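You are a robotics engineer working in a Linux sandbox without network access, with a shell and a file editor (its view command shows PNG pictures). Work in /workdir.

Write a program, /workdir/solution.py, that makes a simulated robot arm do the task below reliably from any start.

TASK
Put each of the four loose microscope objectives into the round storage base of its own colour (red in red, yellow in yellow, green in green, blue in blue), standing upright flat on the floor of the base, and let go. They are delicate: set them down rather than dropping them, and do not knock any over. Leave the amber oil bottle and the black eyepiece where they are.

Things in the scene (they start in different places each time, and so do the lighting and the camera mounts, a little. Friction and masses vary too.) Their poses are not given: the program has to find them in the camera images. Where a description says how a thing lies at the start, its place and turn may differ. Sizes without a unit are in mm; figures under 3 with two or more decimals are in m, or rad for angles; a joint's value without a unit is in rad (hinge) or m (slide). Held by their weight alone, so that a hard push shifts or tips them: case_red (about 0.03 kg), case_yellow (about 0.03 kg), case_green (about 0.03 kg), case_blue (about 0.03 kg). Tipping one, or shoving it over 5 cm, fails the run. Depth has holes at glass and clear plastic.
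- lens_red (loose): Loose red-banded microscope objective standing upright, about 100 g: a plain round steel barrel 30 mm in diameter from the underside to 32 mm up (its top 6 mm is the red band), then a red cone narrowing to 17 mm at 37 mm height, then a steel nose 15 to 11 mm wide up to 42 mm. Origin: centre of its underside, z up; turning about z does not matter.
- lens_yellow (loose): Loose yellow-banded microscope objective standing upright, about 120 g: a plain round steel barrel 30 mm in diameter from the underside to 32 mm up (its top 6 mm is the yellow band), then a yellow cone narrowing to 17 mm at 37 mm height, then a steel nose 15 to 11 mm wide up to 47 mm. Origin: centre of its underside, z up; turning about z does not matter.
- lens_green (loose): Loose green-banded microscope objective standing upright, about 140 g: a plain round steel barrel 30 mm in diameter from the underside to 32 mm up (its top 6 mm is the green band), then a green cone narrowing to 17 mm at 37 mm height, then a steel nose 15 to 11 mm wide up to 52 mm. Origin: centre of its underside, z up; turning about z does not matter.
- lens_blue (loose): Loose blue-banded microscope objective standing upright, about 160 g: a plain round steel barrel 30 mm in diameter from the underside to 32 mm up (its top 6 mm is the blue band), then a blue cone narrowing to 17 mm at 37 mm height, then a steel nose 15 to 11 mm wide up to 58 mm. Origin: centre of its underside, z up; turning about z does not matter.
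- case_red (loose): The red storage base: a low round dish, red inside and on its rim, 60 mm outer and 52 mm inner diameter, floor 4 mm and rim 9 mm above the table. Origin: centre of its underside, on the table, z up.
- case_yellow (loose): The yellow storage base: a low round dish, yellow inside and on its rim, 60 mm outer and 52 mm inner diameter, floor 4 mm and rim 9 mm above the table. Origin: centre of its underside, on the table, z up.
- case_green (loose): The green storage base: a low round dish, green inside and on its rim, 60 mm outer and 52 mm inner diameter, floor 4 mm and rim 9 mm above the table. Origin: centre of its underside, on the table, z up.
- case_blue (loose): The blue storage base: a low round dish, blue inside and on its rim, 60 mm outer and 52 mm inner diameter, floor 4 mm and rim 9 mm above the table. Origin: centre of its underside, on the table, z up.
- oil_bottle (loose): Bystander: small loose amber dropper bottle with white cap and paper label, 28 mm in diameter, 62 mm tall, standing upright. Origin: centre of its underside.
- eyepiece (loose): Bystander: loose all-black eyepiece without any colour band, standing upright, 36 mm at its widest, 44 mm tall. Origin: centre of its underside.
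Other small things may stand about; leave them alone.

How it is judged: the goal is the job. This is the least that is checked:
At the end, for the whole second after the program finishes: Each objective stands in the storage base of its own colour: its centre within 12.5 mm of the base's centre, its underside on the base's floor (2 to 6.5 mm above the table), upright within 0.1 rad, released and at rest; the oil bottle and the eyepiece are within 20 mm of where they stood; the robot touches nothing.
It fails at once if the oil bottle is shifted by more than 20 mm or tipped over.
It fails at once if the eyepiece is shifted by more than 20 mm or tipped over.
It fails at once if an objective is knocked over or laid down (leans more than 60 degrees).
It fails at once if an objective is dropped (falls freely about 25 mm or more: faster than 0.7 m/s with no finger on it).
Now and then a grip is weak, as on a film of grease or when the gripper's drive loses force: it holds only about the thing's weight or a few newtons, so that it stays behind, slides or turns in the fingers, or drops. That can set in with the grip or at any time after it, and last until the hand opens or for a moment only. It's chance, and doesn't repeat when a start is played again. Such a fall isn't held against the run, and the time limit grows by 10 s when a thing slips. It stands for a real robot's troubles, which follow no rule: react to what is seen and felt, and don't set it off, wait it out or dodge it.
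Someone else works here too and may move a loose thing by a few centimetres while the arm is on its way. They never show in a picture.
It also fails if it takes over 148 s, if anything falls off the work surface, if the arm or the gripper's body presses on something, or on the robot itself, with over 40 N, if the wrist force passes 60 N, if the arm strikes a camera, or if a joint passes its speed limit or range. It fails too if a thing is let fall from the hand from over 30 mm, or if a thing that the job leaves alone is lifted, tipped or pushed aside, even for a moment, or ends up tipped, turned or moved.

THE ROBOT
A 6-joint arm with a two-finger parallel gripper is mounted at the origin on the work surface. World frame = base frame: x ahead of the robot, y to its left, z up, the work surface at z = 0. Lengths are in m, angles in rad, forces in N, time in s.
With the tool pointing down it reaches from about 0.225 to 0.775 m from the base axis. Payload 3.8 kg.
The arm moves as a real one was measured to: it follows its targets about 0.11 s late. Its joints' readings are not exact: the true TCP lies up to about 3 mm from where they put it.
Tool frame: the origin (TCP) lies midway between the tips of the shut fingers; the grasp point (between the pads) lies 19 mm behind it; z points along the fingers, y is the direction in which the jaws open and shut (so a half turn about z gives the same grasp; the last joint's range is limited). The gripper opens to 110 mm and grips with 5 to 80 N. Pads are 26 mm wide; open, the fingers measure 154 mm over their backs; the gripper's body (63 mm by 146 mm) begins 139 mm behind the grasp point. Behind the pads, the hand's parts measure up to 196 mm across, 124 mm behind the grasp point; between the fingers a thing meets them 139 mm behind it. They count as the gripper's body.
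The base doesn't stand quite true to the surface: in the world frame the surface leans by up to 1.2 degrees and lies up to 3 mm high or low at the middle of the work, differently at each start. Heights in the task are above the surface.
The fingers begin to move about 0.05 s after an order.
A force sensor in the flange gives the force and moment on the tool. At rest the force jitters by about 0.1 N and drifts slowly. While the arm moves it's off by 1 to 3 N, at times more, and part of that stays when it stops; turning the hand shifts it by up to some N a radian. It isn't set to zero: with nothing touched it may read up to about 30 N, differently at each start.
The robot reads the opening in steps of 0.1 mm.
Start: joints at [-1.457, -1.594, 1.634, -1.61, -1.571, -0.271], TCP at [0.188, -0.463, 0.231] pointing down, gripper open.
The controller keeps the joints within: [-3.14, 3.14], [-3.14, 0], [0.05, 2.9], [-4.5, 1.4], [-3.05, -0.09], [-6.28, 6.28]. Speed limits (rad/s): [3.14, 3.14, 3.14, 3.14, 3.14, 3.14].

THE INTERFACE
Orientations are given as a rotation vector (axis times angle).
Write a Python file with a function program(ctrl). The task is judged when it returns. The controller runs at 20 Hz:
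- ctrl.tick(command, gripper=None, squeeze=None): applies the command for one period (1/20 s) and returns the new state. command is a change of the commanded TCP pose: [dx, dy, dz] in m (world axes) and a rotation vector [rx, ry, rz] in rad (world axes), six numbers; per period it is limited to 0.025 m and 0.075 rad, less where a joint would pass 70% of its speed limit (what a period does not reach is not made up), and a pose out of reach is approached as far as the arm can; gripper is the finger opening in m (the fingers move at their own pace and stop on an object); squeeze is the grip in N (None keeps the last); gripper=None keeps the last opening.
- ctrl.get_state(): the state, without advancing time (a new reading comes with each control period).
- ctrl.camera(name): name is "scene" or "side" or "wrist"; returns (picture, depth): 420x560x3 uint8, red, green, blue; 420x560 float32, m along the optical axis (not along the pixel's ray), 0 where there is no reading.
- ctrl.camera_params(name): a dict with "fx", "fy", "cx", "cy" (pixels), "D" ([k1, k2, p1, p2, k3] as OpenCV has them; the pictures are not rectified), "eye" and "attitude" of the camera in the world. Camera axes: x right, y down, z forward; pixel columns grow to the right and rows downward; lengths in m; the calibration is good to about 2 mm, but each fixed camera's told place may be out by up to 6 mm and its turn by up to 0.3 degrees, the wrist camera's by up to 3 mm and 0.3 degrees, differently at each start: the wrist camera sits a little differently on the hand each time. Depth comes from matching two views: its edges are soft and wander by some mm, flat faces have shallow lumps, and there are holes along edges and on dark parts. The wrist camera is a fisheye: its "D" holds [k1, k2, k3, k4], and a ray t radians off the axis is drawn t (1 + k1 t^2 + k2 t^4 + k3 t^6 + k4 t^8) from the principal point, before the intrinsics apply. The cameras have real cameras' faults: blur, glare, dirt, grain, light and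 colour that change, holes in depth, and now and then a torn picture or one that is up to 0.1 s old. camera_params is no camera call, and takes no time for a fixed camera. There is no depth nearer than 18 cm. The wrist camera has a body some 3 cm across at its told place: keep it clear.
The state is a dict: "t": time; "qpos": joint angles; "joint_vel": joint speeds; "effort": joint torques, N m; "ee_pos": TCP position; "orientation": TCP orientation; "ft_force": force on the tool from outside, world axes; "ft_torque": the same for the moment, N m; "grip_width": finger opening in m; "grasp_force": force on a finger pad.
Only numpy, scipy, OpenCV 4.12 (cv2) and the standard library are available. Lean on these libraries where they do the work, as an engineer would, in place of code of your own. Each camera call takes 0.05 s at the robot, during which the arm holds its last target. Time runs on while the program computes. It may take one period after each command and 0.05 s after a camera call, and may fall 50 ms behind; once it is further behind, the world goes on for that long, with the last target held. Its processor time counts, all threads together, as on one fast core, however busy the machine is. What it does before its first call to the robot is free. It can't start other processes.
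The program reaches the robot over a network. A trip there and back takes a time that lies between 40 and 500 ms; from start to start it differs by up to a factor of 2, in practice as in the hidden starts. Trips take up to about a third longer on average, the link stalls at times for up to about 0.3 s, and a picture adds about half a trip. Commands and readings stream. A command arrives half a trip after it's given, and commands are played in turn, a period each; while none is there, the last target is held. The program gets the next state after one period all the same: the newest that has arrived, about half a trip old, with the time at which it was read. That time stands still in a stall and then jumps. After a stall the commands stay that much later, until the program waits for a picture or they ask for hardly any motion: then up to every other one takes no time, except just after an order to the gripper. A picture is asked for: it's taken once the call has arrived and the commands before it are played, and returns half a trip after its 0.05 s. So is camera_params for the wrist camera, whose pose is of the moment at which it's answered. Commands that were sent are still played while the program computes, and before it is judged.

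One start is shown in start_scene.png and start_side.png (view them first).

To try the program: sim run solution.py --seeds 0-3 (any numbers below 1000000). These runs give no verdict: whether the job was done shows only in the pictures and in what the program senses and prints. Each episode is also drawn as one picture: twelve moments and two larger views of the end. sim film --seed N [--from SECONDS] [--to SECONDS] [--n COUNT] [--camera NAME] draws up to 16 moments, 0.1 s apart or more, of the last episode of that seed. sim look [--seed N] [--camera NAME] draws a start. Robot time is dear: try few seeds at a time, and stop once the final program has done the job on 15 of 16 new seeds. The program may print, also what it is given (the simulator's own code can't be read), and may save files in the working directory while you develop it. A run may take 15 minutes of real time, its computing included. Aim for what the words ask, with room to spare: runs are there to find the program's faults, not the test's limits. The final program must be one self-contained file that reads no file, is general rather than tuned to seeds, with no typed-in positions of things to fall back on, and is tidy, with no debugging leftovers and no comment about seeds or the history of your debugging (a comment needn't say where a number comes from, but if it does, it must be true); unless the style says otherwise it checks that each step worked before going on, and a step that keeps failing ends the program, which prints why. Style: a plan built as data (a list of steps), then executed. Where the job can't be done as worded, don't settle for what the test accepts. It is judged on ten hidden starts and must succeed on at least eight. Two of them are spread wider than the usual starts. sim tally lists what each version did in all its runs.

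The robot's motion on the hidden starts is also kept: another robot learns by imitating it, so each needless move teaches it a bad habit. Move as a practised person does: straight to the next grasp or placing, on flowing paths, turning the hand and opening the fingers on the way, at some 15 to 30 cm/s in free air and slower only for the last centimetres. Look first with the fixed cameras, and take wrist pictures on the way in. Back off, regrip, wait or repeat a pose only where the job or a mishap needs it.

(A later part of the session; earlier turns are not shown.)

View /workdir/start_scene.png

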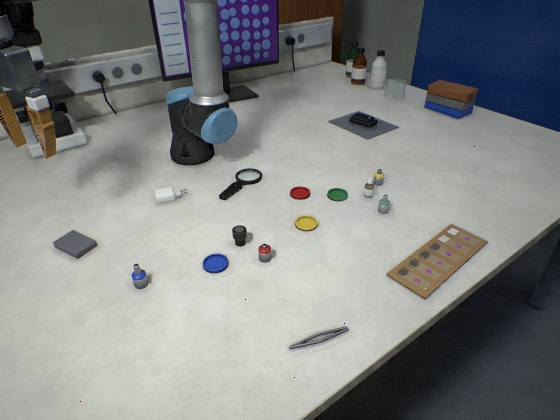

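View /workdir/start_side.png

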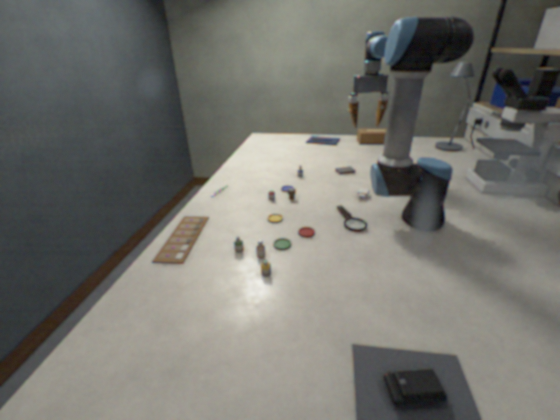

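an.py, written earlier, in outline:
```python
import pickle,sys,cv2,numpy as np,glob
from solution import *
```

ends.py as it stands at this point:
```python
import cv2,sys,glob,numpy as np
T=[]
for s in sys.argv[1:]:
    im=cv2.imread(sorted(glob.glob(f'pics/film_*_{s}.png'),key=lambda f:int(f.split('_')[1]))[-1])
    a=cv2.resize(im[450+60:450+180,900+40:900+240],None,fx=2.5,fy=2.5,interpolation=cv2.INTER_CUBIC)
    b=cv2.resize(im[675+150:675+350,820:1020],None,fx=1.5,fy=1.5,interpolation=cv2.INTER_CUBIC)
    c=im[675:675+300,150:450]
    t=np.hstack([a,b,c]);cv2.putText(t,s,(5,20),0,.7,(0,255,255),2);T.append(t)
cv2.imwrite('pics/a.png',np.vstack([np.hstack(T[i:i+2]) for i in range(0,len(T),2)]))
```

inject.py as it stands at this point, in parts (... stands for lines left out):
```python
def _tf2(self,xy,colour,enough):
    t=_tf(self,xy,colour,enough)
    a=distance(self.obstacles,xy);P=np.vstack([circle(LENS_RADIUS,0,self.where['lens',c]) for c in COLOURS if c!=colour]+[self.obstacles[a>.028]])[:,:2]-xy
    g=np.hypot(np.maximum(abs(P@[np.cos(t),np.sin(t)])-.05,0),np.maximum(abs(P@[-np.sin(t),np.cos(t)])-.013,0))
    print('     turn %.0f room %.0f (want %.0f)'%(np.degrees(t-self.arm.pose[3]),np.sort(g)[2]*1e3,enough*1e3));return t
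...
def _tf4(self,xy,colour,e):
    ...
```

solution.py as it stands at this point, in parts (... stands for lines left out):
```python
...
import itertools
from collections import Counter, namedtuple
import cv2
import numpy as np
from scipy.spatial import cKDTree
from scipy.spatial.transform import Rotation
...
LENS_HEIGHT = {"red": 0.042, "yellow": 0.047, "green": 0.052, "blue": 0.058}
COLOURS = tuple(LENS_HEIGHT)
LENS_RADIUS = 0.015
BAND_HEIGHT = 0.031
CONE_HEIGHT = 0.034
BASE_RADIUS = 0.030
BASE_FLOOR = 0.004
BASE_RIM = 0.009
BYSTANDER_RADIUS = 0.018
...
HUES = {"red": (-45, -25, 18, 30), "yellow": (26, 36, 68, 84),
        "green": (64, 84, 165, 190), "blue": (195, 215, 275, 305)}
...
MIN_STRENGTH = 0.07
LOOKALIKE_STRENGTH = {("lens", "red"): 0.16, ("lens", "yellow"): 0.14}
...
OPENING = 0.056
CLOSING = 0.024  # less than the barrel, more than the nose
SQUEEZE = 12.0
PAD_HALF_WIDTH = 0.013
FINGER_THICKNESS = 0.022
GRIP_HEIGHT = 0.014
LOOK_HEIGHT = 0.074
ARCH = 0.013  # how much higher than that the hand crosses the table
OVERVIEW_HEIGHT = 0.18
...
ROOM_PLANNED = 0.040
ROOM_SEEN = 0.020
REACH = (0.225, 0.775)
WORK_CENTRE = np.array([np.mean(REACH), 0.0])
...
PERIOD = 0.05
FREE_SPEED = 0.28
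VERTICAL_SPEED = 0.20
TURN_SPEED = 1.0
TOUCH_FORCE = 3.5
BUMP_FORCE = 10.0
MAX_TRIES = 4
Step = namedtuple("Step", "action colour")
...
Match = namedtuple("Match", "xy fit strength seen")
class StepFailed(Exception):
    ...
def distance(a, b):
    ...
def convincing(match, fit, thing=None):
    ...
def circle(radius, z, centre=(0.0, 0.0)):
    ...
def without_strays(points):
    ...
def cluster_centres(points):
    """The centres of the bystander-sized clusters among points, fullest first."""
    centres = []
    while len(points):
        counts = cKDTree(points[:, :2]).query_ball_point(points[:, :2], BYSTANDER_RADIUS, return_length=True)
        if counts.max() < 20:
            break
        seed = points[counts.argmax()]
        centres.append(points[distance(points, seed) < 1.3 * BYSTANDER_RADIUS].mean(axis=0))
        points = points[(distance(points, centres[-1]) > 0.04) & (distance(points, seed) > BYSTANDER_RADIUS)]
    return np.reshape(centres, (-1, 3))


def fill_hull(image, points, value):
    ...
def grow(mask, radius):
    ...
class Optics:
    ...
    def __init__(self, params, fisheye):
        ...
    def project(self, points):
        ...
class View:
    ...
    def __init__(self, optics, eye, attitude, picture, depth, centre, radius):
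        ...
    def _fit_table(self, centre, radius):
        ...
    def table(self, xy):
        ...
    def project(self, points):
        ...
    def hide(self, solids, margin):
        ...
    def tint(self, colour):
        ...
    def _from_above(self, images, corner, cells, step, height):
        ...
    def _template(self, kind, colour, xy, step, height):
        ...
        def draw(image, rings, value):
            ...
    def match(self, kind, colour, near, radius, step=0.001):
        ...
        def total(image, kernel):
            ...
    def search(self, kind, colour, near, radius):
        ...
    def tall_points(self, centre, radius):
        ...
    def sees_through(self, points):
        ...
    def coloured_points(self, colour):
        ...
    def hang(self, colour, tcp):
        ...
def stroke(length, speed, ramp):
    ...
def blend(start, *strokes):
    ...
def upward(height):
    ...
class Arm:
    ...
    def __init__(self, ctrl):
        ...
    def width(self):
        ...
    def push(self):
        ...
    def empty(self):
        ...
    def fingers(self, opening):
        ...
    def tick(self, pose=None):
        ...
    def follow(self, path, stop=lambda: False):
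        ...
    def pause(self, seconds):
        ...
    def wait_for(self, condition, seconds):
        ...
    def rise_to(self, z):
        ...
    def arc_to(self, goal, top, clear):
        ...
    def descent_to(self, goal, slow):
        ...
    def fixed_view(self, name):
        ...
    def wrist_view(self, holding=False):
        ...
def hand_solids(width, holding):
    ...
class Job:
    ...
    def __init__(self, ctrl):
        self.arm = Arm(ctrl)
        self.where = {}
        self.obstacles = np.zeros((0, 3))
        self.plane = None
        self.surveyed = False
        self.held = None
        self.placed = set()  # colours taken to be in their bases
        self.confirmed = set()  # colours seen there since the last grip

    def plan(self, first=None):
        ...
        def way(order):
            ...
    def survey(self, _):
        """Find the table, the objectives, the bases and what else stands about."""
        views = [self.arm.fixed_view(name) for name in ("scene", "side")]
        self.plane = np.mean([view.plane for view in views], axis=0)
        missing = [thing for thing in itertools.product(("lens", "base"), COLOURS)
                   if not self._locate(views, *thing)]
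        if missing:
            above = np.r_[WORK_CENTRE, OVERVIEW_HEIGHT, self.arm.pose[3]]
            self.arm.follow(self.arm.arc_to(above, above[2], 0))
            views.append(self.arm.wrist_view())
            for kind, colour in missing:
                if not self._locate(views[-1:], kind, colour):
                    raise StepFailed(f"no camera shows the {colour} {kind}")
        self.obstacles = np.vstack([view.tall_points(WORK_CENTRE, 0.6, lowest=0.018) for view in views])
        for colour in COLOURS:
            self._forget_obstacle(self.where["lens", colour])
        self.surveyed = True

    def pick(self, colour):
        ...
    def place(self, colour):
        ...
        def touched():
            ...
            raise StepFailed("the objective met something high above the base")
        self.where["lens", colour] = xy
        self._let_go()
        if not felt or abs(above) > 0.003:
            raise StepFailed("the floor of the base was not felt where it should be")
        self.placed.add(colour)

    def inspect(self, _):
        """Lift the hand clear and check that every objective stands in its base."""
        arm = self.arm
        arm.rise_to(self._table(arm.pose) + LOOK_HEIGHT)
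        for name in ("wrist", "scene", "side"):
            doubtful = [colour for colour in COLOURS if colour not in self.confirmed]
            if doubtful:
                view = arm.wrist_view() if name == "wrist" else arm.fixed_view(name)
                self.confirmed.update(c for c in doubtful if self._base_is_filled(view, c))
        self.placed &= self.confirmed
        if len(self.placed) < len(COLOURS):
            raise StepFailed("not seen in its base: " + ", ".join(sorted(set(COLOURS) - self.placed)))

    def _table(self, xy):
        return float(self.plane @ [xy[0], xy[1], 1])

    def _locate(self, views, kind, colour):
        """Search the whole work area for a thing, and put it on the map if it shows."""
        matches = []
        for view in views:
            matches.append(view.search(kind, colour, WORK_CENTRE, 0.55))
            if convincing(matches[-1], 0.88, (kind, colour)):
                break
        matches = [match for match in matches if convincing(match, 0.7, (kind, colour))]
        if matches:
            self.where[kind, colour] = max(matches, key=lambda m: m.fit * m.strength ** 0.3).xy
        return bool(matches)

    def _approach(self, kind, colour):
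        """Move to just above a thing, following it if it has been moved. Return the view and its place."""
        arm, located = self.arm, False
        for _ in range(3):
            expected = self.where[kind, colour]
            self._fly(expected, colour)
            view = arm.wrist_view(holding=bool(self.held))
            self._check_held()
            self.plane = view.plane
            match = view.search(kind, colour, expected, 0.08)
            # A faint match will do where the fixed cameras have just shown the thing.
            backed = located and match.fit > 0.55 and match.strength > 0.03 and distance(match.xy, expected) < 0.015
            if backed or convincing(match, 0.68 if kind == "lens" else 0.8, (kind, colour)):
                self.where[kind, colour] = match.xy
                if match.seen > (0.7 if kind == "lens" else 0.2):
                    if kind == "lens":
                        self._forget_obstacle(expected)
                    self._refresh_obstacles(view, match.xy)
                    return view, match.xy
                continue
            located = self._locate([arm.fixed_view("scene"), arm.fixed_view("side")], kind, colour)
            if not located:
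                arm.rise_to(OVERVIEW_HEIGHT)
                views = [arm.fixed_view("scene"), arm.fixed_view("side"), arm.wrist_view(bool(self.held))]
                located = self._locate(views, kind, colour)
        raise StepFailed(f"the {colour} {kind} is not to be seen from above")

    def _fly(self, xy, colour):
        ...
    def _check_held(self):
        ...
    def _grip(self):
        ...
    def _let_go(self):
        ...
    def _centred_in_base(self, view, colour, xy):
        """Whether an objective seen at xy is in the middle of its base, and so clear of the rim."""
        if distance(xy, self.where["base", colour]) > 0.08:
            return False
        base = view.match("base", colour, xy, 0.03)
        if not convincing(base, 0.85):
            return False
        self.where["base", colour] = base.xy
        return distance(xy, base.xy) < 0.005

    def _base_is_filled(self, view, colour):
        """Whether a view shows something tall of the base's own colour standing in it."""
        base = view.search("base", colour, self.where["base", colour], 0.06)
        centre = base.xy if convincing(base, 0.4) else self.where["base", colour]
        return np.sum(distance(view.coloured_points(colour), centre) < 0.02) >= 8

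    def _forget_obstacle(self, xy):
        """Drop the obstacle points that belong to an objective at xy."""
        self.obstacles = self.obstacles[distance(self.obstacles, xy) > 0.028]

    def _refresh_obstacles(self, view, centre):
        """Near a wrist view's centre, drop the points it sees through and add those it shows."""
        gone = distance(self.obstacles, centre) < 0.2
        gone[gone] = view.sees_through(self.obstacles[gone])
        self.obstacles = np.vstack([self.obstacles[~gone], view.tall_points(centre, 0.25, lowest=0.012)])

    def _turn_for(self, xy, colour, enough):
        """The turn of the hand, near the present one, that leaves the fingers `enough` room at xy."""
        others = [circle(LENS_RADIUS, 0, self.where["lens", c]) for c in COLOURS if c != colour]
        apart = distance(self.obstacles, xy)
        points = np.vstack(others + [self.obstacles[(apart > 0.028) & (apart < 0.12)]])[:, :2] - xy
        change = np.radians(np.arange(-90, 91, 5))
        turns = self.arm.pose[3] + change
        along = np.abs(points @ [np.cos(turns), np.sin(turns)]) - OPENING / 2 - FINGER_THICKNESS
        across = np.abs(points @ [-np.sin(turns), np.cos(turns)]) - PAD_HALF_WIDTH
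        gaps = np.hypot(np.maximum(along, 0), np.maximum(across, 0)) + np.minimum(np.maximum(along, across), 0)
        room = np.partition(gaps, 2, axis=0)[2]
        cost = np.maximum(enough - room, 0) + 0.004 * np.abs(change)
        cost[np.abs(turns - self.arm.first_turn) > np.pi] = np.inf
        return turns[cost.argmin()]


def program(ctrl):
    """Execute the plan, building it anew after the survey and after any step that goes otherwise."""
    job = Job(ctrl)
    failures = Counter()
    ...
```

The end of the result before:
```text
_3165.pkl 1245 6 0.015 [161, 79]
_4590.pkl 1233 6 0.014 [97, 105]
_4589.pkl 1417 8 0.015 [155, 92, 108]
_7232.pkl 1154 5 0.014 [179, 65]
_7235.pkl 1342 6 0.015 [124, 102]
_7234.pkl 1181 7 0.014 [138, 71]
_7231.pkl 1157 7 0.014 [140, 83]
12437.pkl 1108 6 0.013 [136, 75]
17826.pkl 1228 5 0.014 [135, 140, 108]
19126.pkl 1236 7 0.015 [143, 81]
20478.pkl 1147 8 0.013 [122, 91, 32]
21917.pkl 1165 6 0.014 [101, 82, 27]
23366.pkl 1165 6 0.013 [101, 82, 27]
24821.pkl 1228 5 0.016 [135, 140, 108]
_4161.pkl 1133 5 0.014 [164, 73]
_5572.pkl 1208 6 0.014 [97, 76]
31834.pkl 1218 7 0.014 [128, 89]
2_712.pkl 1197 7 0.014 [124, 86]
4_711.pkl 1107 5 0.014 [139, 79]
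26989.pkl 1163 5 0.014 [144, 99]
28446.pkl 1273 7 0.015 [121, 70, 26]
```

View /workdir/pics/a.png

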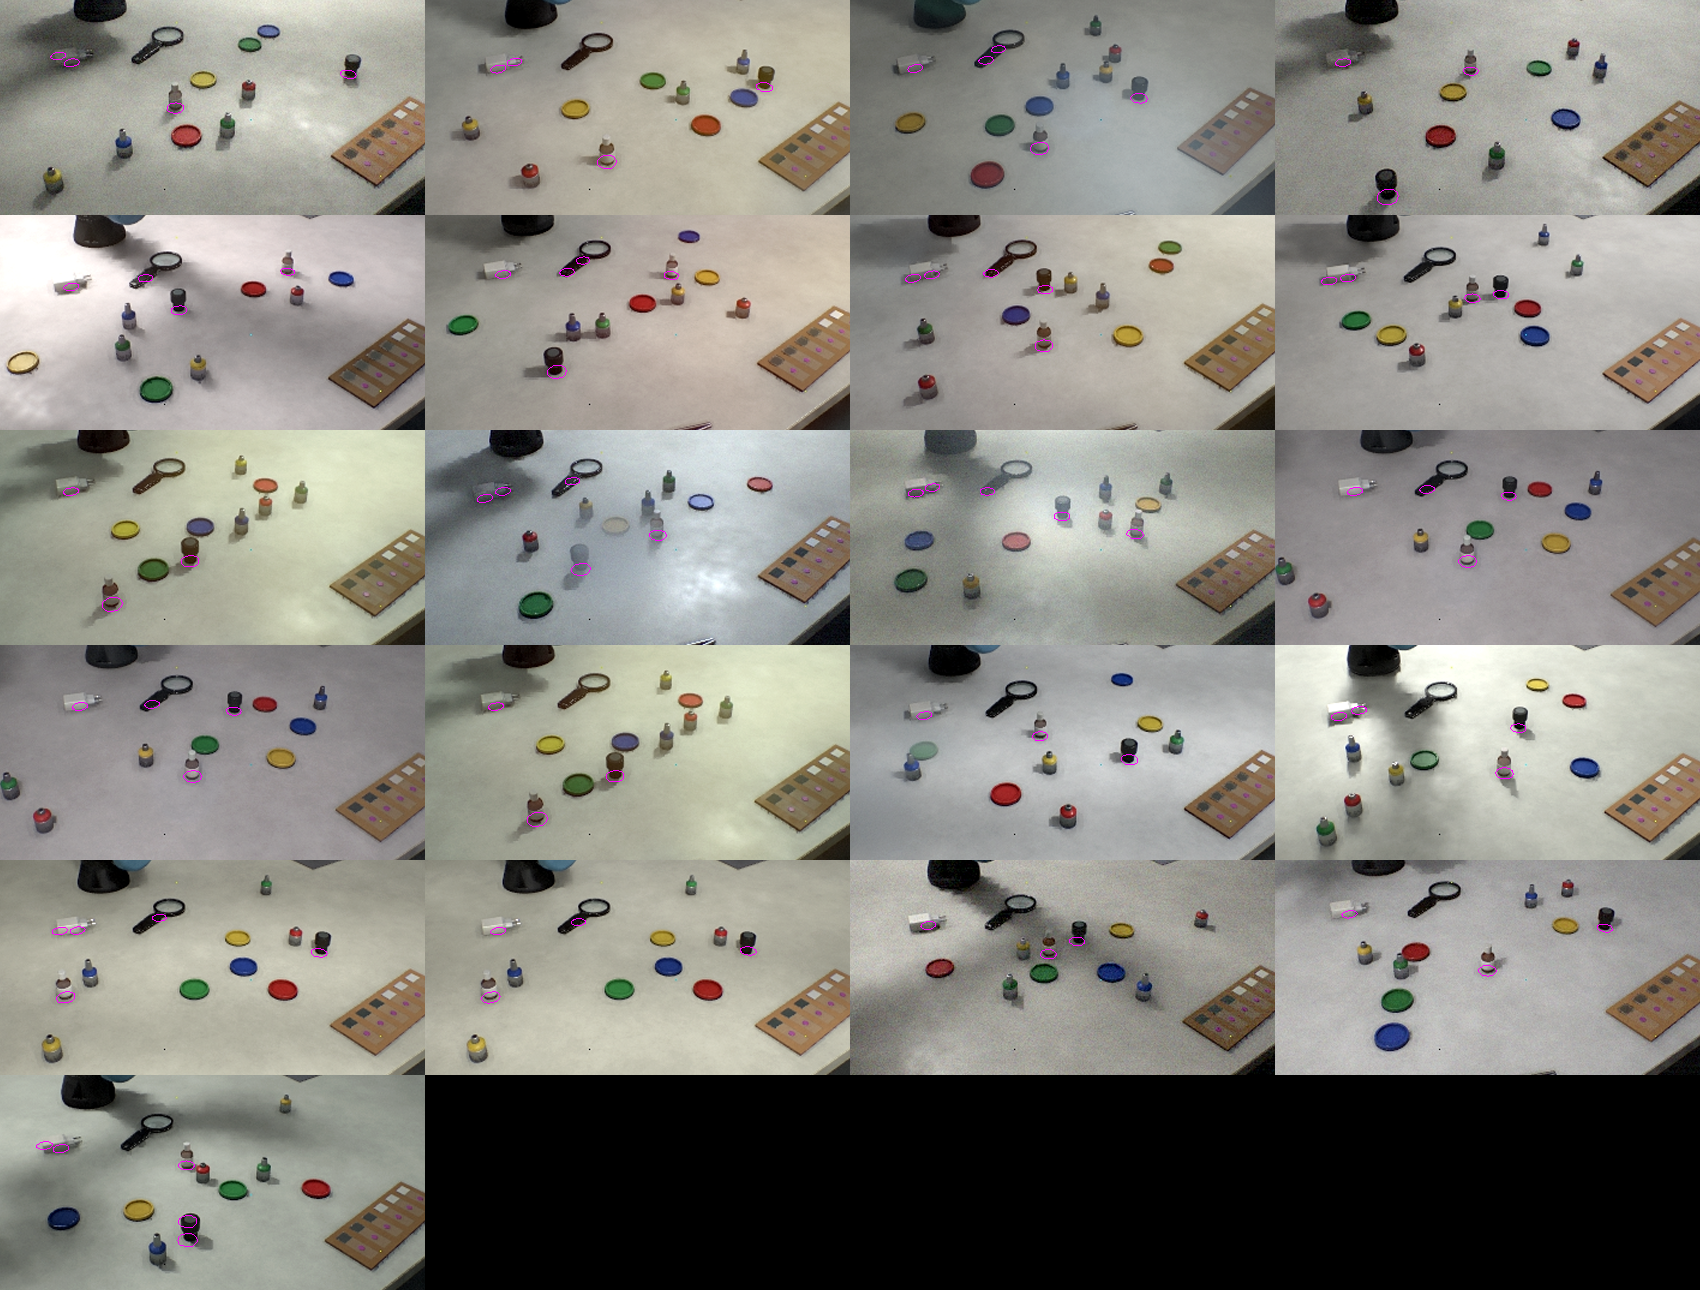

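```bash
cd /workdir; python3 - <<'E'
s=open('solution.py').read()
def rep(a,b):
    global s
    assert s.count(a)==1,a
    s=s.replace(a,b)
rep('counts.max() < 20','counts.max() < 30')
rep('''        self.where = {}
        self.obstacles = np.zeros((0, 3))
''','''        self.where = {}  # x, y by (kind, colour)
        self.bystanders = []  # centres of the other things that the survey found standing about
        self.obstacles = np.zeros((0, 3))  # points on tall things in the wrist pictures
''')
rep('''        self.obstacles = np.vstack([view.tall_points(WORK_CENTRE, 0.6, lowest=0.018) for view in views])
        for colour in COLOURS:
            self._forget_obstacle(self.where["lens", colour])
''','''        for view, colour in itertools.product(views, COLOURS):
            xy = self.where["lens", colour]
            rings = [circle(LENS_RADIUS + 0.006, view.table(xy) + z, xy) for z in (0, LENS_HEIGHT[colour])]
            view.hide([np.vstack(rings)], 1)
        points = np.vstack([view.tall_points(WORK_CENTRE, 0.6) for view in views])
        radii = distance(points, (0, 0))
        self.bystanders = cluster_centres(points[(radii > REACH[0] - 0.08) & (radii < REACH[1] + 0.08)])
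''')
rep('    return np.reshape(centres, (-1, 3))','    return centres')
rep('self._refresh_obstacles(view, match.xy)','self._refresh_map(view, match.xy, colour)')
a=s.index('    def _refresh_obstacles');b=s.index('    def _turn_for')
s=s[:a]+'''    def _refresh_map(self, view, centre, colour):
        """Bring the map up to date around the target of a wrist view."""
        for other in set(COLOURS) - self.placed - {colour}:
            expected = self.where["lens", other]
            if distance(expected, centre) < 0.2:
                match = view.search("lens", other, expected, 0.05)
                if convincing(match, 0.85, ("lens", other)) and match.seen > 0.4:
                    self._forget_obstacle(expected)
                    self.where["lens", other] = match.xy
        self.bystanders = [p for p in self.bystanders
                           if distance(p, centre) > 0.2 or not view.sees_through(circle(0.012, p[2], p)).all()]
        gone = distance(self.obstacles, centre) < 0.2
        gone[gone] = view.sees_through(self.obstacles[gone])
        self.obstacles = np.vstack([self.obstacles[~gone], without_strays(view.tall_points(centre, 0.25))])

'''+s[b:]
rep('''        apart = distance(self.obstacles, xy)
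''','''        others += [circle(BYSTANDER_RADIUS, 0, p) for p in self.bystanders]
        apart = distance(self.obstacles, xy)
''')
rep('else 0.8, (kind','else 0.75, (kind')
rep('convincing(base, 0.85)','convincing(base, 0.75)')
a=s.index('    def inspect');b=s.index('    def _table(')
s=s[:a]+'''    def inspect(self, _):
        """Lift the hand clear and check that every objective stands in its base."""
        arm = self.arm
        arm.rise_to(self._table(arm.pose) + LOOK_HEIGHT)
        empty = set()
        for name in ("wrist", "scene", "side"):
            doubtful = [colour for colour in COLOURS if colour not in self.confirmed]
            if not doubtful:
                break
            view = arm.wrist_view() if name == "wrist" else arm.fixed_view(name)
            for colour in doubtful:
                base = view.search("base", colour, self.where["base", colour], 0.06)
                centre = base.xy if convincing(base, 0.4) else self.where["base", colour]
                if np.sum(distance(view.coloured_points(colour), centre) < 0.02) >= 8:
                    self.confirmed.add(colour)
                elif convincing(base, 0.8) and base.seen > 0.7:
                    empty.add(colour)
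        empty -= self.confirmed
        if empty:
            self.placed -= empty
            raise StepFailed("bases that look empty: " + ", ".join(sorted(empty)))
        for colour in sorted(set(COLOURS) - self.confirmed):
            print(f"No camera has a clear view of the {colour} base; its placing was checked by touch only.")

'''+s[b:]
a=s.index('    def _base_is_filled');b=s.index('    def _forget_obstacle');s=s[:a]+s[b:]
open('solution.py','w').write(s)
E
sed -i "s/+\[self.obstacles\[a>.028\]\])/+[circle(.018,0,p) for p in self.bystanders]+[self.obstacles[a>.028]])/" inject.py
cat solution.py logtail.py inject.py > dev.py; sim run dev.py --seeds 302; sim run dev.py --seeds 307 | grep -v turn; sim tally | tail -2
```

```text
seed 302: ran (34.1 s, 0.85 s of it while the program computed)
  peaks (forces smoothed over 0.04 s; joint_speed as a share of its limit): {'wrist_N': 10.36, 'joint_speed': 0.31}; upsets: ['lens_red was moved 35 mm at 2.8 s']
  printed:
       cam scene
       cam side
         turn 60 room 33 (want 40)
      lens red 3.9667 [0.481 0.029] f0.95 s0.51 v1.00 [-0.038  0.011] 
         turn 15 room 0 (want 20)
         turn 0 room 85 (want 40)
      base red 7.5083 [0.691 0.187] f0.99 s0.61 v0.53 [-0.007  0.003] 0.0132312913026406
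         turn 0 room 79 (want 20)
         turn 0 room 79 (want 40)
      lens green 10.8167 [0.588 0.126] f0.92 s0.27 v1.00 [-0.003 -0.001] 
         turn 0 room 82 (want 20)
         turn 0 room 94 (want 40)
      base green 13.5 [0.587 0.041] f0.98 s0.34 v0.52 [-0.008  0.001] 0.012899975091124533
         turn 0 room 97 (want 20)
         turn 0 room 305 (want 40)
      lens yellow 17.7333 [0.39  0.397] f0.94 s0.47 v1.00 [-0.007 -0.001] 
         turn 0 room 311 (want 20)
         turn 0 room 83 (want 40)
      base yellow 22.2167 [ 0.525 -0.154] f0.99 s0.47 v0.52 [-0.008 -0.001] 0.013105269778845338
         turn 0 room 93 (want 20)
         turn 65 room 41 (want 40)
      lens blue 26.0 [ 0.661 -0.2  ] f0.91 s0.35 v1.00 [ 0.002 -0.002] 
         turn 0 room 42 (want 20)
         turn 0 room 112 (want 40)
      base blue 29.15 [ 0.462 -0.287] f0.98 s0.39 v0.56 [-0.005 -0.004] 0.013102460074471495
         turn 0 room 116 (want 20)
       cam scene
    32.7 s: all four objectives stand in their bases.
    /workdir/data/log_1799230179_29725.pkl
seed 302 drawn, picture: /workdir/pics/film_64_302.png
1 run
seed 307: ran (34.61 s, 1.03 s of it while the program computed)
  peaks (forces smoothed over 0.04 s; joint_speed as a share of its limit): {'wrist_N': 13.67, 'joint_speed': 0.39}
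  printed:
       cam scene
       cam side
      lens yellow 3.0083 [ 0.408 -0.223] f0.91 s0.34 v1.00 [ 0.005 -0.002] 
      base yellow 7.0667 [0.553 0.217] f0.88 s0.29 v0.58 [0.001 0.004] 0.014025189470179389
      lens red 10.4167 [0.44  0.329] f0.84 s0.26 v1.00 [ 0.    -0.001] 
      base red 14.4917 [ 0.446 -0.126] f0.85 s0.30 v0.69 [ 0.    -0.001] 0.01686872309261589
      lens blue 19.05 [0.429 0.212] f0.87 s0.26 v1.00 [ 0.001 -0.001] 
      base blue 23.275 [ 0.644 -0.281] f0.89 s0.28 v0.72 [ 0.002 -0.002] 0.013343973856071348
      lens green 26.8333 [ 0.495 -0.185] f0.86 s0.15 v1.00 [0.    0.001] 
      base green 29.4917 [ 0.564 -0.23 ] f0.86 s0.19 v0.72 [ 0.002 -0.002] 0.0166297608889885
       cam scene
       cam side
    No camera has a clear view of the red base; its placing was checked by touch only.
    33.2 s: all four objectives stand in their bases.
    /workdir/data/log_1799230235_30885.pkl
seed 307 drawn, picture: /workdir/pics/film_65_307.png
1 run
version 17, dev.py: 2 runs, on seeds 302,307; peak wrist force 14 N, highest fall 0 mm, largest shift of a thing to be left alone 0 mm
The program as it stands hasn't run.
```

```bash
cd /workdir; cat > t6.py <<'E'
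from an import *
L=pickle.load(open(glob.glob('data/log*29725.pkl')[0],'rb'));V=list(views(L));c=np.array([.481,.029])
F=[v for _,v,_ in V[:2]];W=V[2][1]
Ls=[F[0].search('lens',k,WORK_CENTRE,.55).xy for k in COLOURS]
for v in F: v.hide([np.vstack([circle(LENS_RADIUS+.006,v.table(l)+z,l) for z in(0,LENS_HEIGHT[k])]) for l,k in zip(Ls,COLOURS)],1)
P=np.vstack([v.tall_points(c,.2) for v in F]);C=cluster_centres(P);print(C,Ls[0])
px=lambda p:(int(300+(p[0]-c[0])*3000),int(300-(p[1]-c[1])*3000))
im=np.full((600,600,3),255,np.uint8)
for p in C:cv2.circle(im,px(p),54,(255,0,255),2)
for p in without_strays(W.tall_points(c,.25)):cv2.circle(im,px(p),2,(0,0,0),-1)
for _,v,st in V[3:6]:
    for p in without_strays(v.tall_points(c,.1)):cv2.circle(im,px(p),1,(0,160,0),-1)
cv2.circle(im,px(c),45,(0,0,255),2)
st=[s for _,_,s in L['ticks'] if s['t']>5.5][0];j=Rotation.from_rotvec(st['orientation']).apply([0,1,0]);u=j[:2];v=np.array([-u[1],u[0]])
for s in(-1,1):cv2.polylines(im,[np.array([px(c+s*a*u+b*v) for a,b in((.028,.013),(.05,.013),(.05,-.013),(.028,-.013))])],True,(0,140,255),2)
h=cv2.applyColorMap(np.clip((W.height+.01)/.1*255,0,255).astype(np.uint8),cv2.COLORMAP_TURBO);h[~W.measured]=0;h[~W.free]//=2
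cv2.imwrite('pics/a.png',np.hstack([im]+[cv2.resize(np.ascontiguousarray(i[160:310,200:350]),(600,600),interpolation=0) for i in(W.picture[...,::-1],h)]))
E
python3 t6.py
```

View /workdir/pics/a.png

```text
[array([0.4552081 , 0.02189722, 0.02290329])] [0.519 0.018]
```

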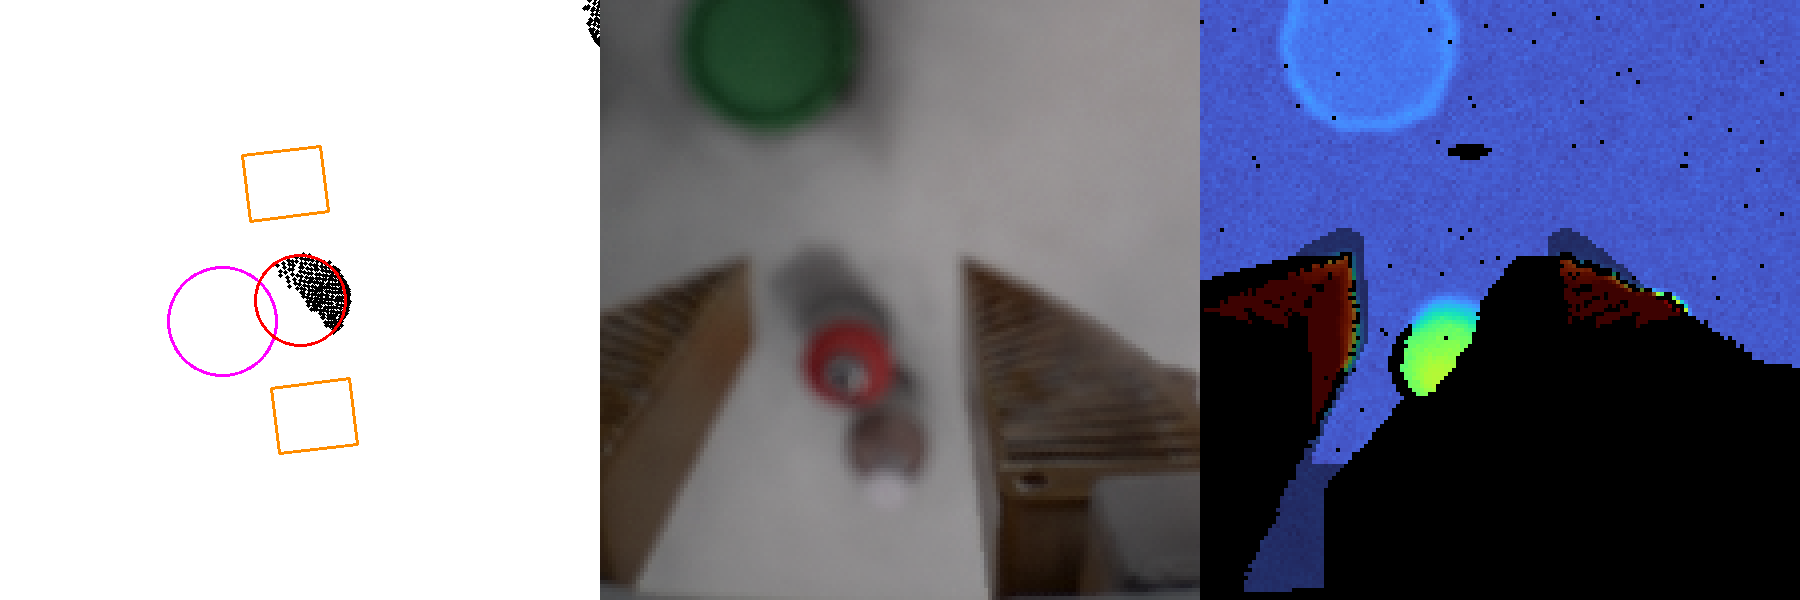

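```bash
cd /workdir; python3 - <<'E'
s=open('solution.py').read()
a=s.index('    def _turn_for');b=s.index('        cost = np.maximum(enough')
s=s[:a]+'''    def _turn_for(self, xy, colour, enough):
        """The turn of the hand, near the present one, that leaves the fingers `enough` room at xy."""
        apart = distance(self.obstacles, xy)
        discs = np.array([(*self.where["lens", c], LENS_RADIUS) for c in COLOURS if c != colour]
                         + [(x, y, BYSTANDER_RADIUS) for x, y, _ in self.bystanders]
                         + [(x, y, 0.0) for x, y, _ in self.obstacles[(apart > 0.028) & (apart < 0.12)]])
        change = np.radians(np.arange(-90, 91, 5))
        turns = self.arm.pose[3] + change
        # Signed distance from each disc to the rectangles that the two fingers sweep.
        along = np.abs((discs[:, :2] - xy) @ [np.cos(turns), np.sin(turns)])
        along = np.maximum(LENS_RADIUS - along, along - OPENING / 2 - FINGER_THICKNESS)
        across = np.abs((discs[:, :2] - xy) @ [-np.sin(turns), np.cos(turns)]) - PAD_HALF_WIDTH
        gaps = np.hypot(np.maximum(along, 0), np.maximum(across, 0)) + np.minimum(np.maximum(along, across), 0)
        room = (gaps - discs[:, 2:]).min(axis=0)
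'''+s[b:]
open('solution.py','w').write(s)
E
python3 - <<'E'
# offline: neighbour at any bearing and distance -> jaws must end up clear of it
from solution import *
import types
J=Job.__new__(Job);J.arm=types.SimpleNamespace(pose=np.array([0,0,0,.4]),first_turn=.4);J.obstacles=np.zeros((0,3))
J.where={('lens',c):np.array([9.,9]) for c in COLOURS}
for d in(.02,.03,.04,.05,.07):
    o=[]
    for a in np.radians(np.arange(0,360,7)):
        J.bystanders=[np.array([d*np.cos(a),d*np.sin(a),.02])];t=J._turn_for(np.zeros(2),'red',ROOM_SEEN);o.append(np.degrees(np.arcsin(abs(np.sin(t-a)))))
    print(d,'least angle between jaw axis and neighbour',round(min(o)))
E
sim run solution.py --seeds 302 | grep -v drawn; sim tally | tail -1
```

```text
0.02 least angle between jaw axis and neighbour 87
0.03 least angle between jaw axis and neighbour 87
0.04 least angle between jaw axis and neighbour 87
0.05 least angle between jaw axis and neighbour 83
0.07 least angle between jaw axis and neighbour 47
seed 302: ran (36.44 s, 0.5 s of it while the program computed)
  peaks (forces smoothed over 0.04 s; joint_speed as a share of its limit): {'wrist_N': 7.43, 'joint_speed': 0.3}; upsets: ['lens_red was moved 35 mm at 2.8 s']
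  printed:
    27.9 s: place blue failed: the objective slipped out of the fingers
    35.1 s: all four objectives stand in their bases.
1 run
version 18, solution.py as it stands: 1 runs, on seeds 302; peak wrist force 7 N, highest fall 0 mm, largest shift of a thing to be left alone 0 mm
```

```bash
cd /workdir; for r in 400-403 404-407 408-411 412-415; do sim run solution.py --seeds $r | grep -v -e drawn -e printed: | sed 's/(forces smoothed.*limit)//'; sim tally | tail -1; done; python3 ends.py $(seq 400 407); cp pics/a.png pics/b.png; python3 ends.py $(seq 408 415)
```

View /workdir/pics/b.png

View /workdir/pics/a.png

```text
seed 400: ran (37.49 s, 0.78 s of it while the program computed)
  peaks : {'wrist_N': 8.79, 'joint_speed': 0.26}
    12.7 s: place red failed: the objective slipped out of the fingers
    36.0 s: all four objectives stand in their bases.
seed 401: ran (37.59 s, 0.88 s of it while the program computed)
  peaks : {'wrist_N': 9.54, 'joint_speed': 0.41}; upsets: ['lens_red was moved 19 mm at 13.7 s']
    6.1 s: place blue failed: the objective slipped out of the fingers
    36.2 s: all four objectives stand in their bases.
seed 402: ran (32.09 s, 0.66 s of it while the program computed)
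  peaks : {'wrist_N': 9.96, 'joint_speed': 0.28}; upsets: ['lens_red was moved 20 mm at 4.4 s']
    30.7 s: all four objectives stand in their bases.
seed 403: ran (36.63 s, 0.66 s of it while the program computed)
  peaks : {'wrist_N': 11.81, 'joint_speed': 0.45}; upsets: ['lens_red was moved 28 mm at 7.7 s']
    19.6 s: place green failed: the objective slipped out of the fingers
    35.1 s: all four objectives stand in their bases.
4 run
version 18, solution.py as it stands: 5 runs, on seeds 302,400-403; peak wrist force 12 N, highest fall 0 mm, largest shift of a thing to be left alone 0 mm
seed 404: ran (35.9 s, 0.72 s of it while the program computed)
  peaks : {'wrist_N': 10.9, 'joint_speed': 0.39}; upsets: ['lens_red was moved 27 mm at 6.9 s']
    34.5 s: all four objectives stand in their bases.
seed 405: ran (33.14 s, 0.78 s of it while the program computed)
  peaks : {'wrist_N': 9.64, 'joint_speed': 0.31}
    31.7 s: all four objectives stand in their bases.
seed 406: ran (34.23 s, 0.91 s of it while the program computed)
  peaks : {'wrist_N': 10.1, 'joint_speed': 0.32}
    32.8 s: all four objectives stand in their bases.
seed 407: ran (34.5 s, 0.95 s of it while the program computed)
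  peaks : {'wrist_N': 8.72, 'joint_speed': 0.21}
    23.7 s: place red failed: the floor of the base was not felt where it should be
    33.1 s: all four objectives stand in their bases.
4 run
version 18, solution.py as it stands: 9 runs, on seeds 302,400-407; peak wrist force 12 N, highest fall 0 mm, largest shift of a thing to be left alone 0 mm
seed 408: ran (32.61 s, 0.53 s of it while the program computed)
  peaks : {'wrist_N': 7.41, 'joint_speed': 0.33}; upsets: ['lens_red was moved 26 mm at 4.8 s']
    31.2 s: all four objectives stand in their bases.
seed 409: ran (42.53 s, 0.61 s of it while the program computed)
  peaks : {'wrist_N': 9.83, 'joint_speed': 0.21}
    6.0 s: place blue failed: the objective slipped out of the fingers
    24.5 s: place green failed: the objective slipped out of the fingers
    41.1 s: all four objectives stand in their bases.
seed 410: ran (35.41 s, 0.63 s of it while the program computed)
  peaks : {'wrist_N': 8.78, 'joint_speed': 0.31}
    12.8 s: place yellow failed: the objective slipped out of the fingers
    34.0 s: all four objectives stand in their bases.
seed 411: ran (32.59 s, 0.75 s of it while the program computed)
  peaks : {'wrist_N': 9.98, 'joint_speed': 0.42}; upsets: ['lens_red was moved 29 mm at 2.8 s']
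    31.1 s: all four objectives stand in their bases.
4 run
version 18, solution.py as it stands: 13 runs, on seeds 302,400-411; peak wrist force 12 N, highest fall 0 mm, largest shift of a thing to be left alone 0 mm
seed 412: ran (39.2 s, 0.89 s of it while the program computed)
  peaks : {'wrist_N': 26.51, 'joint_speed': 0.24}
    15.8 s: place blue failed: the floor of the base was not felt where it should be
    29.3 s: place yellow failed: the objective slipped out of the fingers
    37.8 s: all four objectives stand in their bases.
seed 413: ran (39.58 s, 0.81 s of it while the program computed)
  peaks : {'wrist_N': 8.29, 'joint_speed': 0.32}; upsets: ['lens_red was moved 29 mm at 13.0 s']
    6.4 s: place blue failed: the objective slipped out of the fingers
    9.3 s: place blue failed: the objective slipped out of the fingers
    38.1 s: all four objectives stand in their bases.
seed 414: ran (33.15 s, 0.73 s of it while the program computed)
  peaks : {'wrist_N': 10.67, 'joint_speed': 0.38}
    31.6 s: all four objectives stand in their bases.
seed 415: ran (34.03 s, 0.59 s of it while the program computed)
  peaks : {'wrist_N': 10.9, 'joint_speed': 0.45}
    32.6 s: all four objectives stand in their bases.
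4 run
version 18, solution.py as it stands: 17 runs, on seeds 302,400-415; peak wrist force 26 N, highest fall 0 mm, largest shift of a thing to be left alone 0 mm
```

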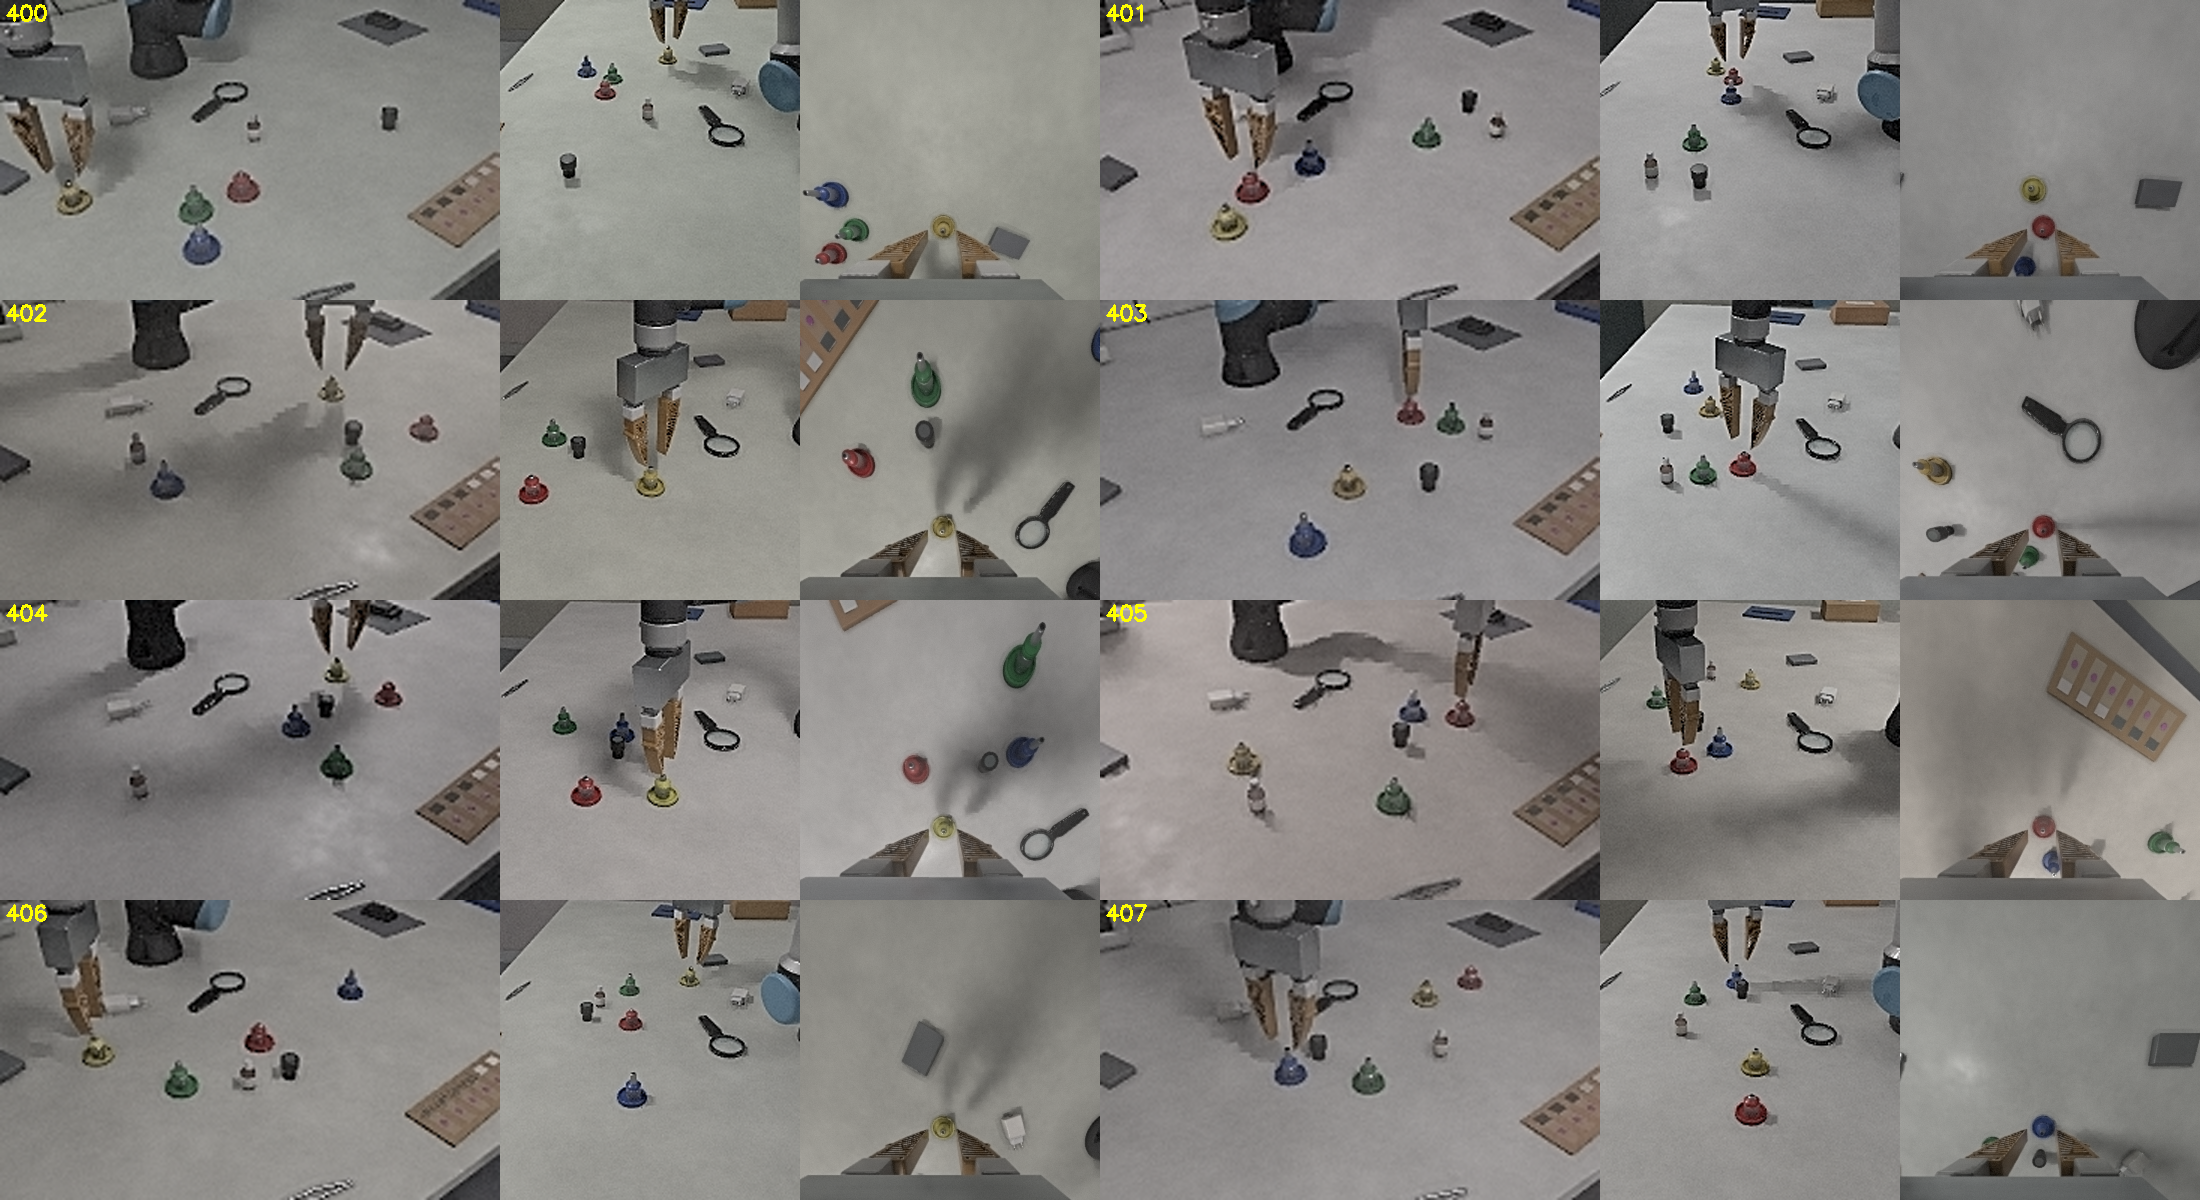

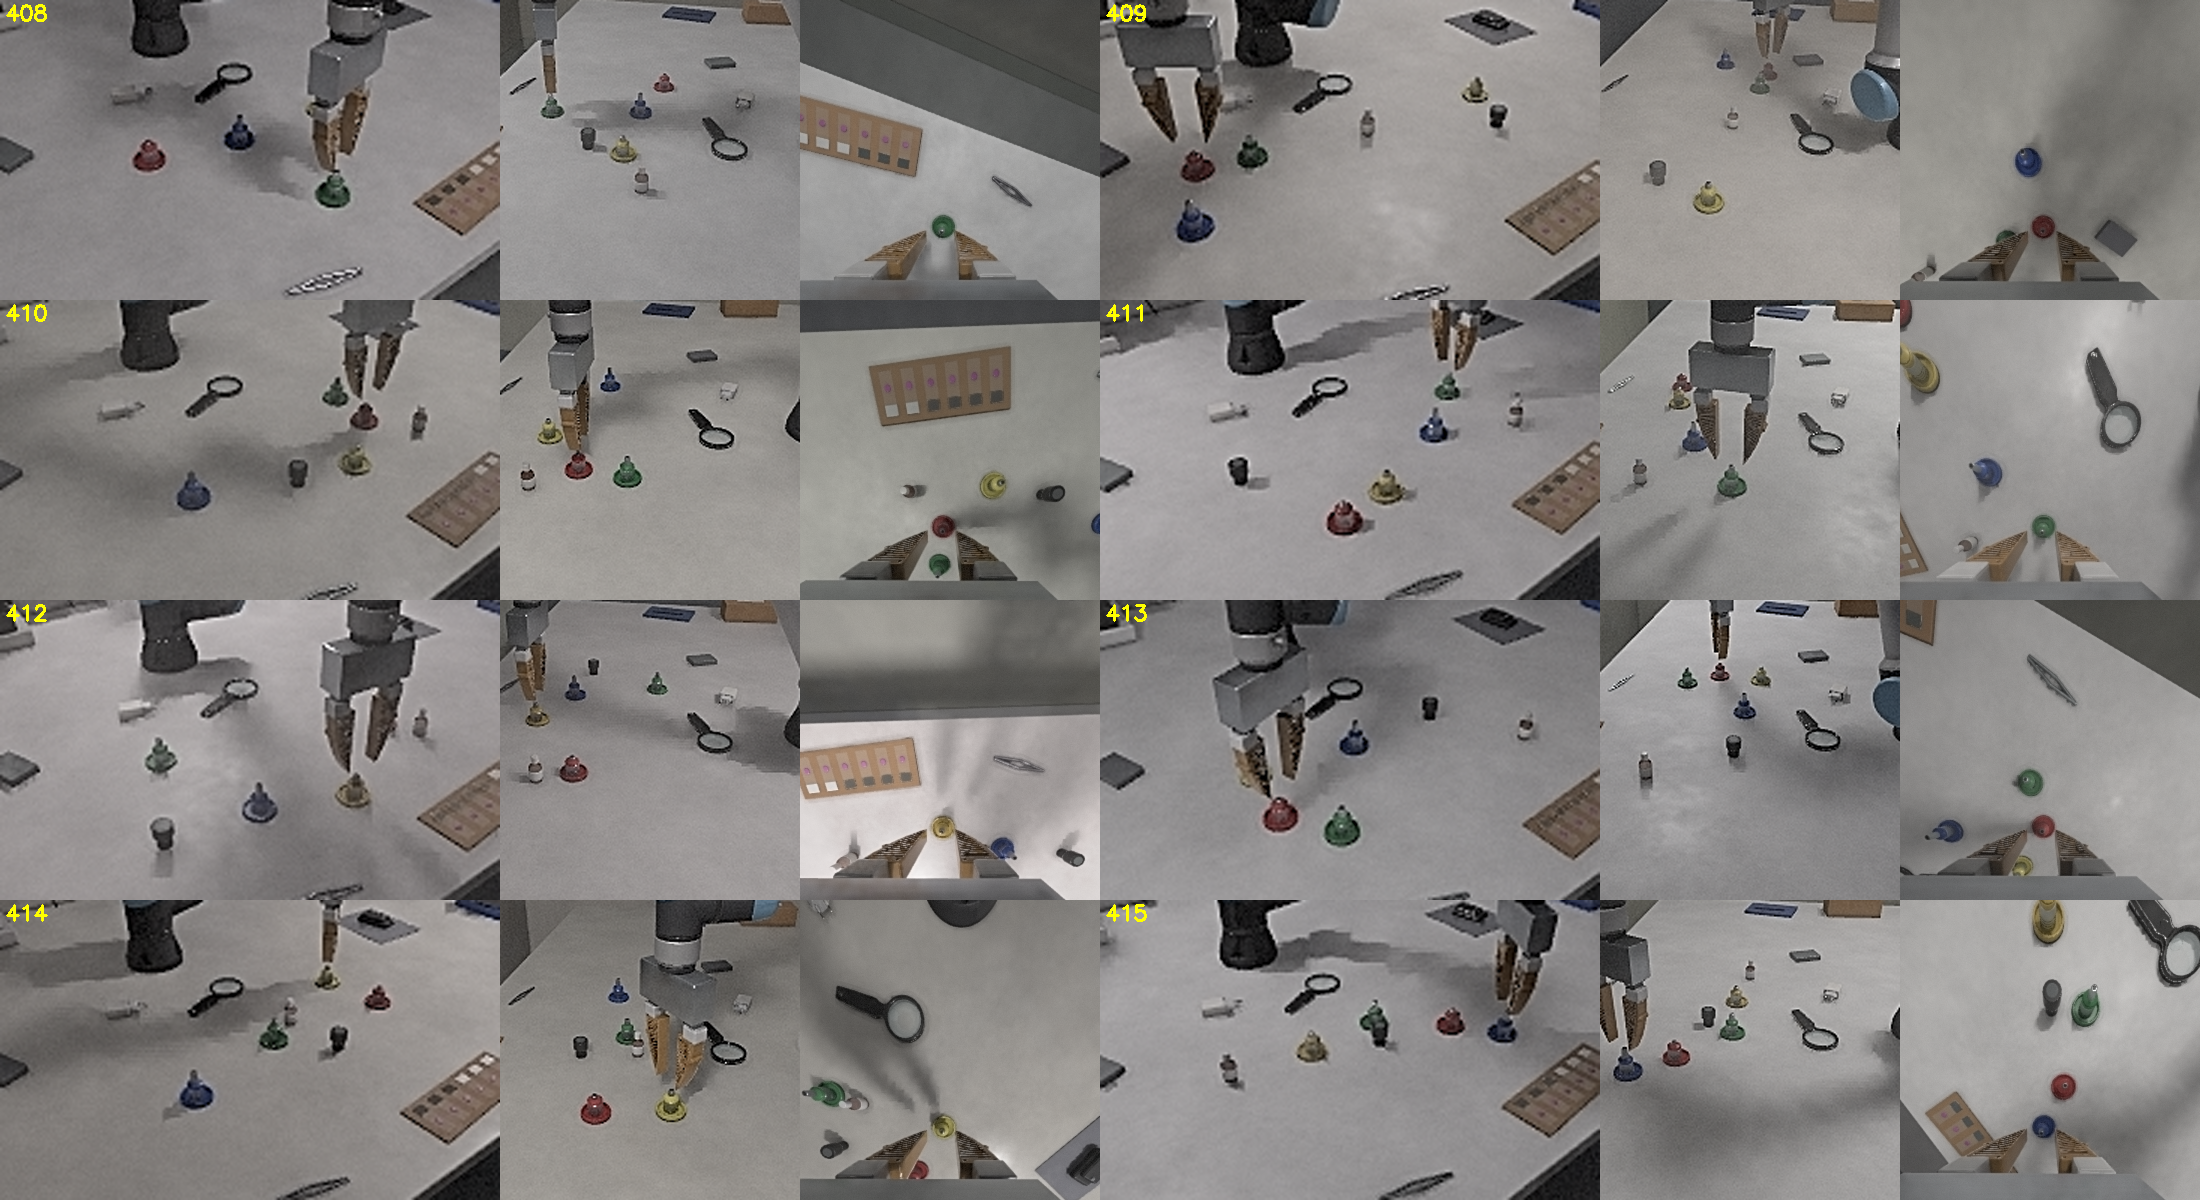

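```bash
cd /workdir; grep -n -i -E "print|seed|open\(|pickle|#" solution.py; python3 - <<'E'
import re
s=open('solution.py').read()
print([n for n in set(re.findall(r'def (\w+)',s)+re.findall(r'^([A-Z_]+) =',s,re.M)) if len(re.findall(r'\b'+n+r'\b',s))<2], len(s.splitlines()))
E
sim tally | tail -1
```

```text
17:# The things.
27:# Hue in degrees at which each colour begins to count, counts fully (from, to), and ends.
30:# Least colour contrast of a real match; higher for the objectives that the amber bottle resembles.
34:# The hand. Heights are those of the fingertips above the table.
36:CLOSING = 0.024  # less than the barrel, more than the nose
42:ARCH = 0.013  # how much higher than that the hand crosses the table
44:# Room wanted around the fingers: on setting off, when the target may yet be moved, and once it is seen.
50:# Motion.
60:# fit: correlation with the outline; strength: colour contrast; seen: share of it that is in view.
95:        seed = points[counts.argmax()]
96:        centres.append(points[distance(points, seed) < 1.3 * BYSTANDER_RADIUS].mean(axis=0))
97:        points = points[(distance(points, centres[-1]) > 0.04) & (distance(points, seed) > BYSTANDER_RADIUS)]
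385:        # Bend the way outward where it would pass too near the robot's own axis.
418:            self.pose[:3] = tcp  # the arm has come to rest short of its target
445:        self.where = {}  # x, y by (kind, colour)
446:        self.bystanders = []  # centres of the other things that the survey found standing about
447:        self.obstacles = np.zeros((0, 3))  # points on tall things in the wrist pictures
451:        self.placed = set()  # colours taken to be in their bases
452:        self.confirmed = set()  # colours seen there since the last grip
564:            print(f"No camera has a clear view of the {colour} base; its placing was checked by touch only.")
591:            # A faint match will do where the fixed cameras have just shown the thing.
612:        if self.held:  # stop a little to one side, so that the camera sees the base past the objective
684:        # Signed distance from each disc to the rectangles that the two fingers sweep.
707:            print(f"{job.arm.state['t']:.1f} s: {label} failed: {why}")
709:                print(f"Giving up: {label} failed {MAX_TRIES} times.")
715:    print(f"{job.arm.state['t']:.1f} s: all four objectives stand in their bases.")
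['program'] 715
version 18, solution.py as it stands: 17 runs, on seeds 302,400-415; peak wrist force 26 N, highest fall 0 mm, largest shift of a thing to be left alone 0 mm
```

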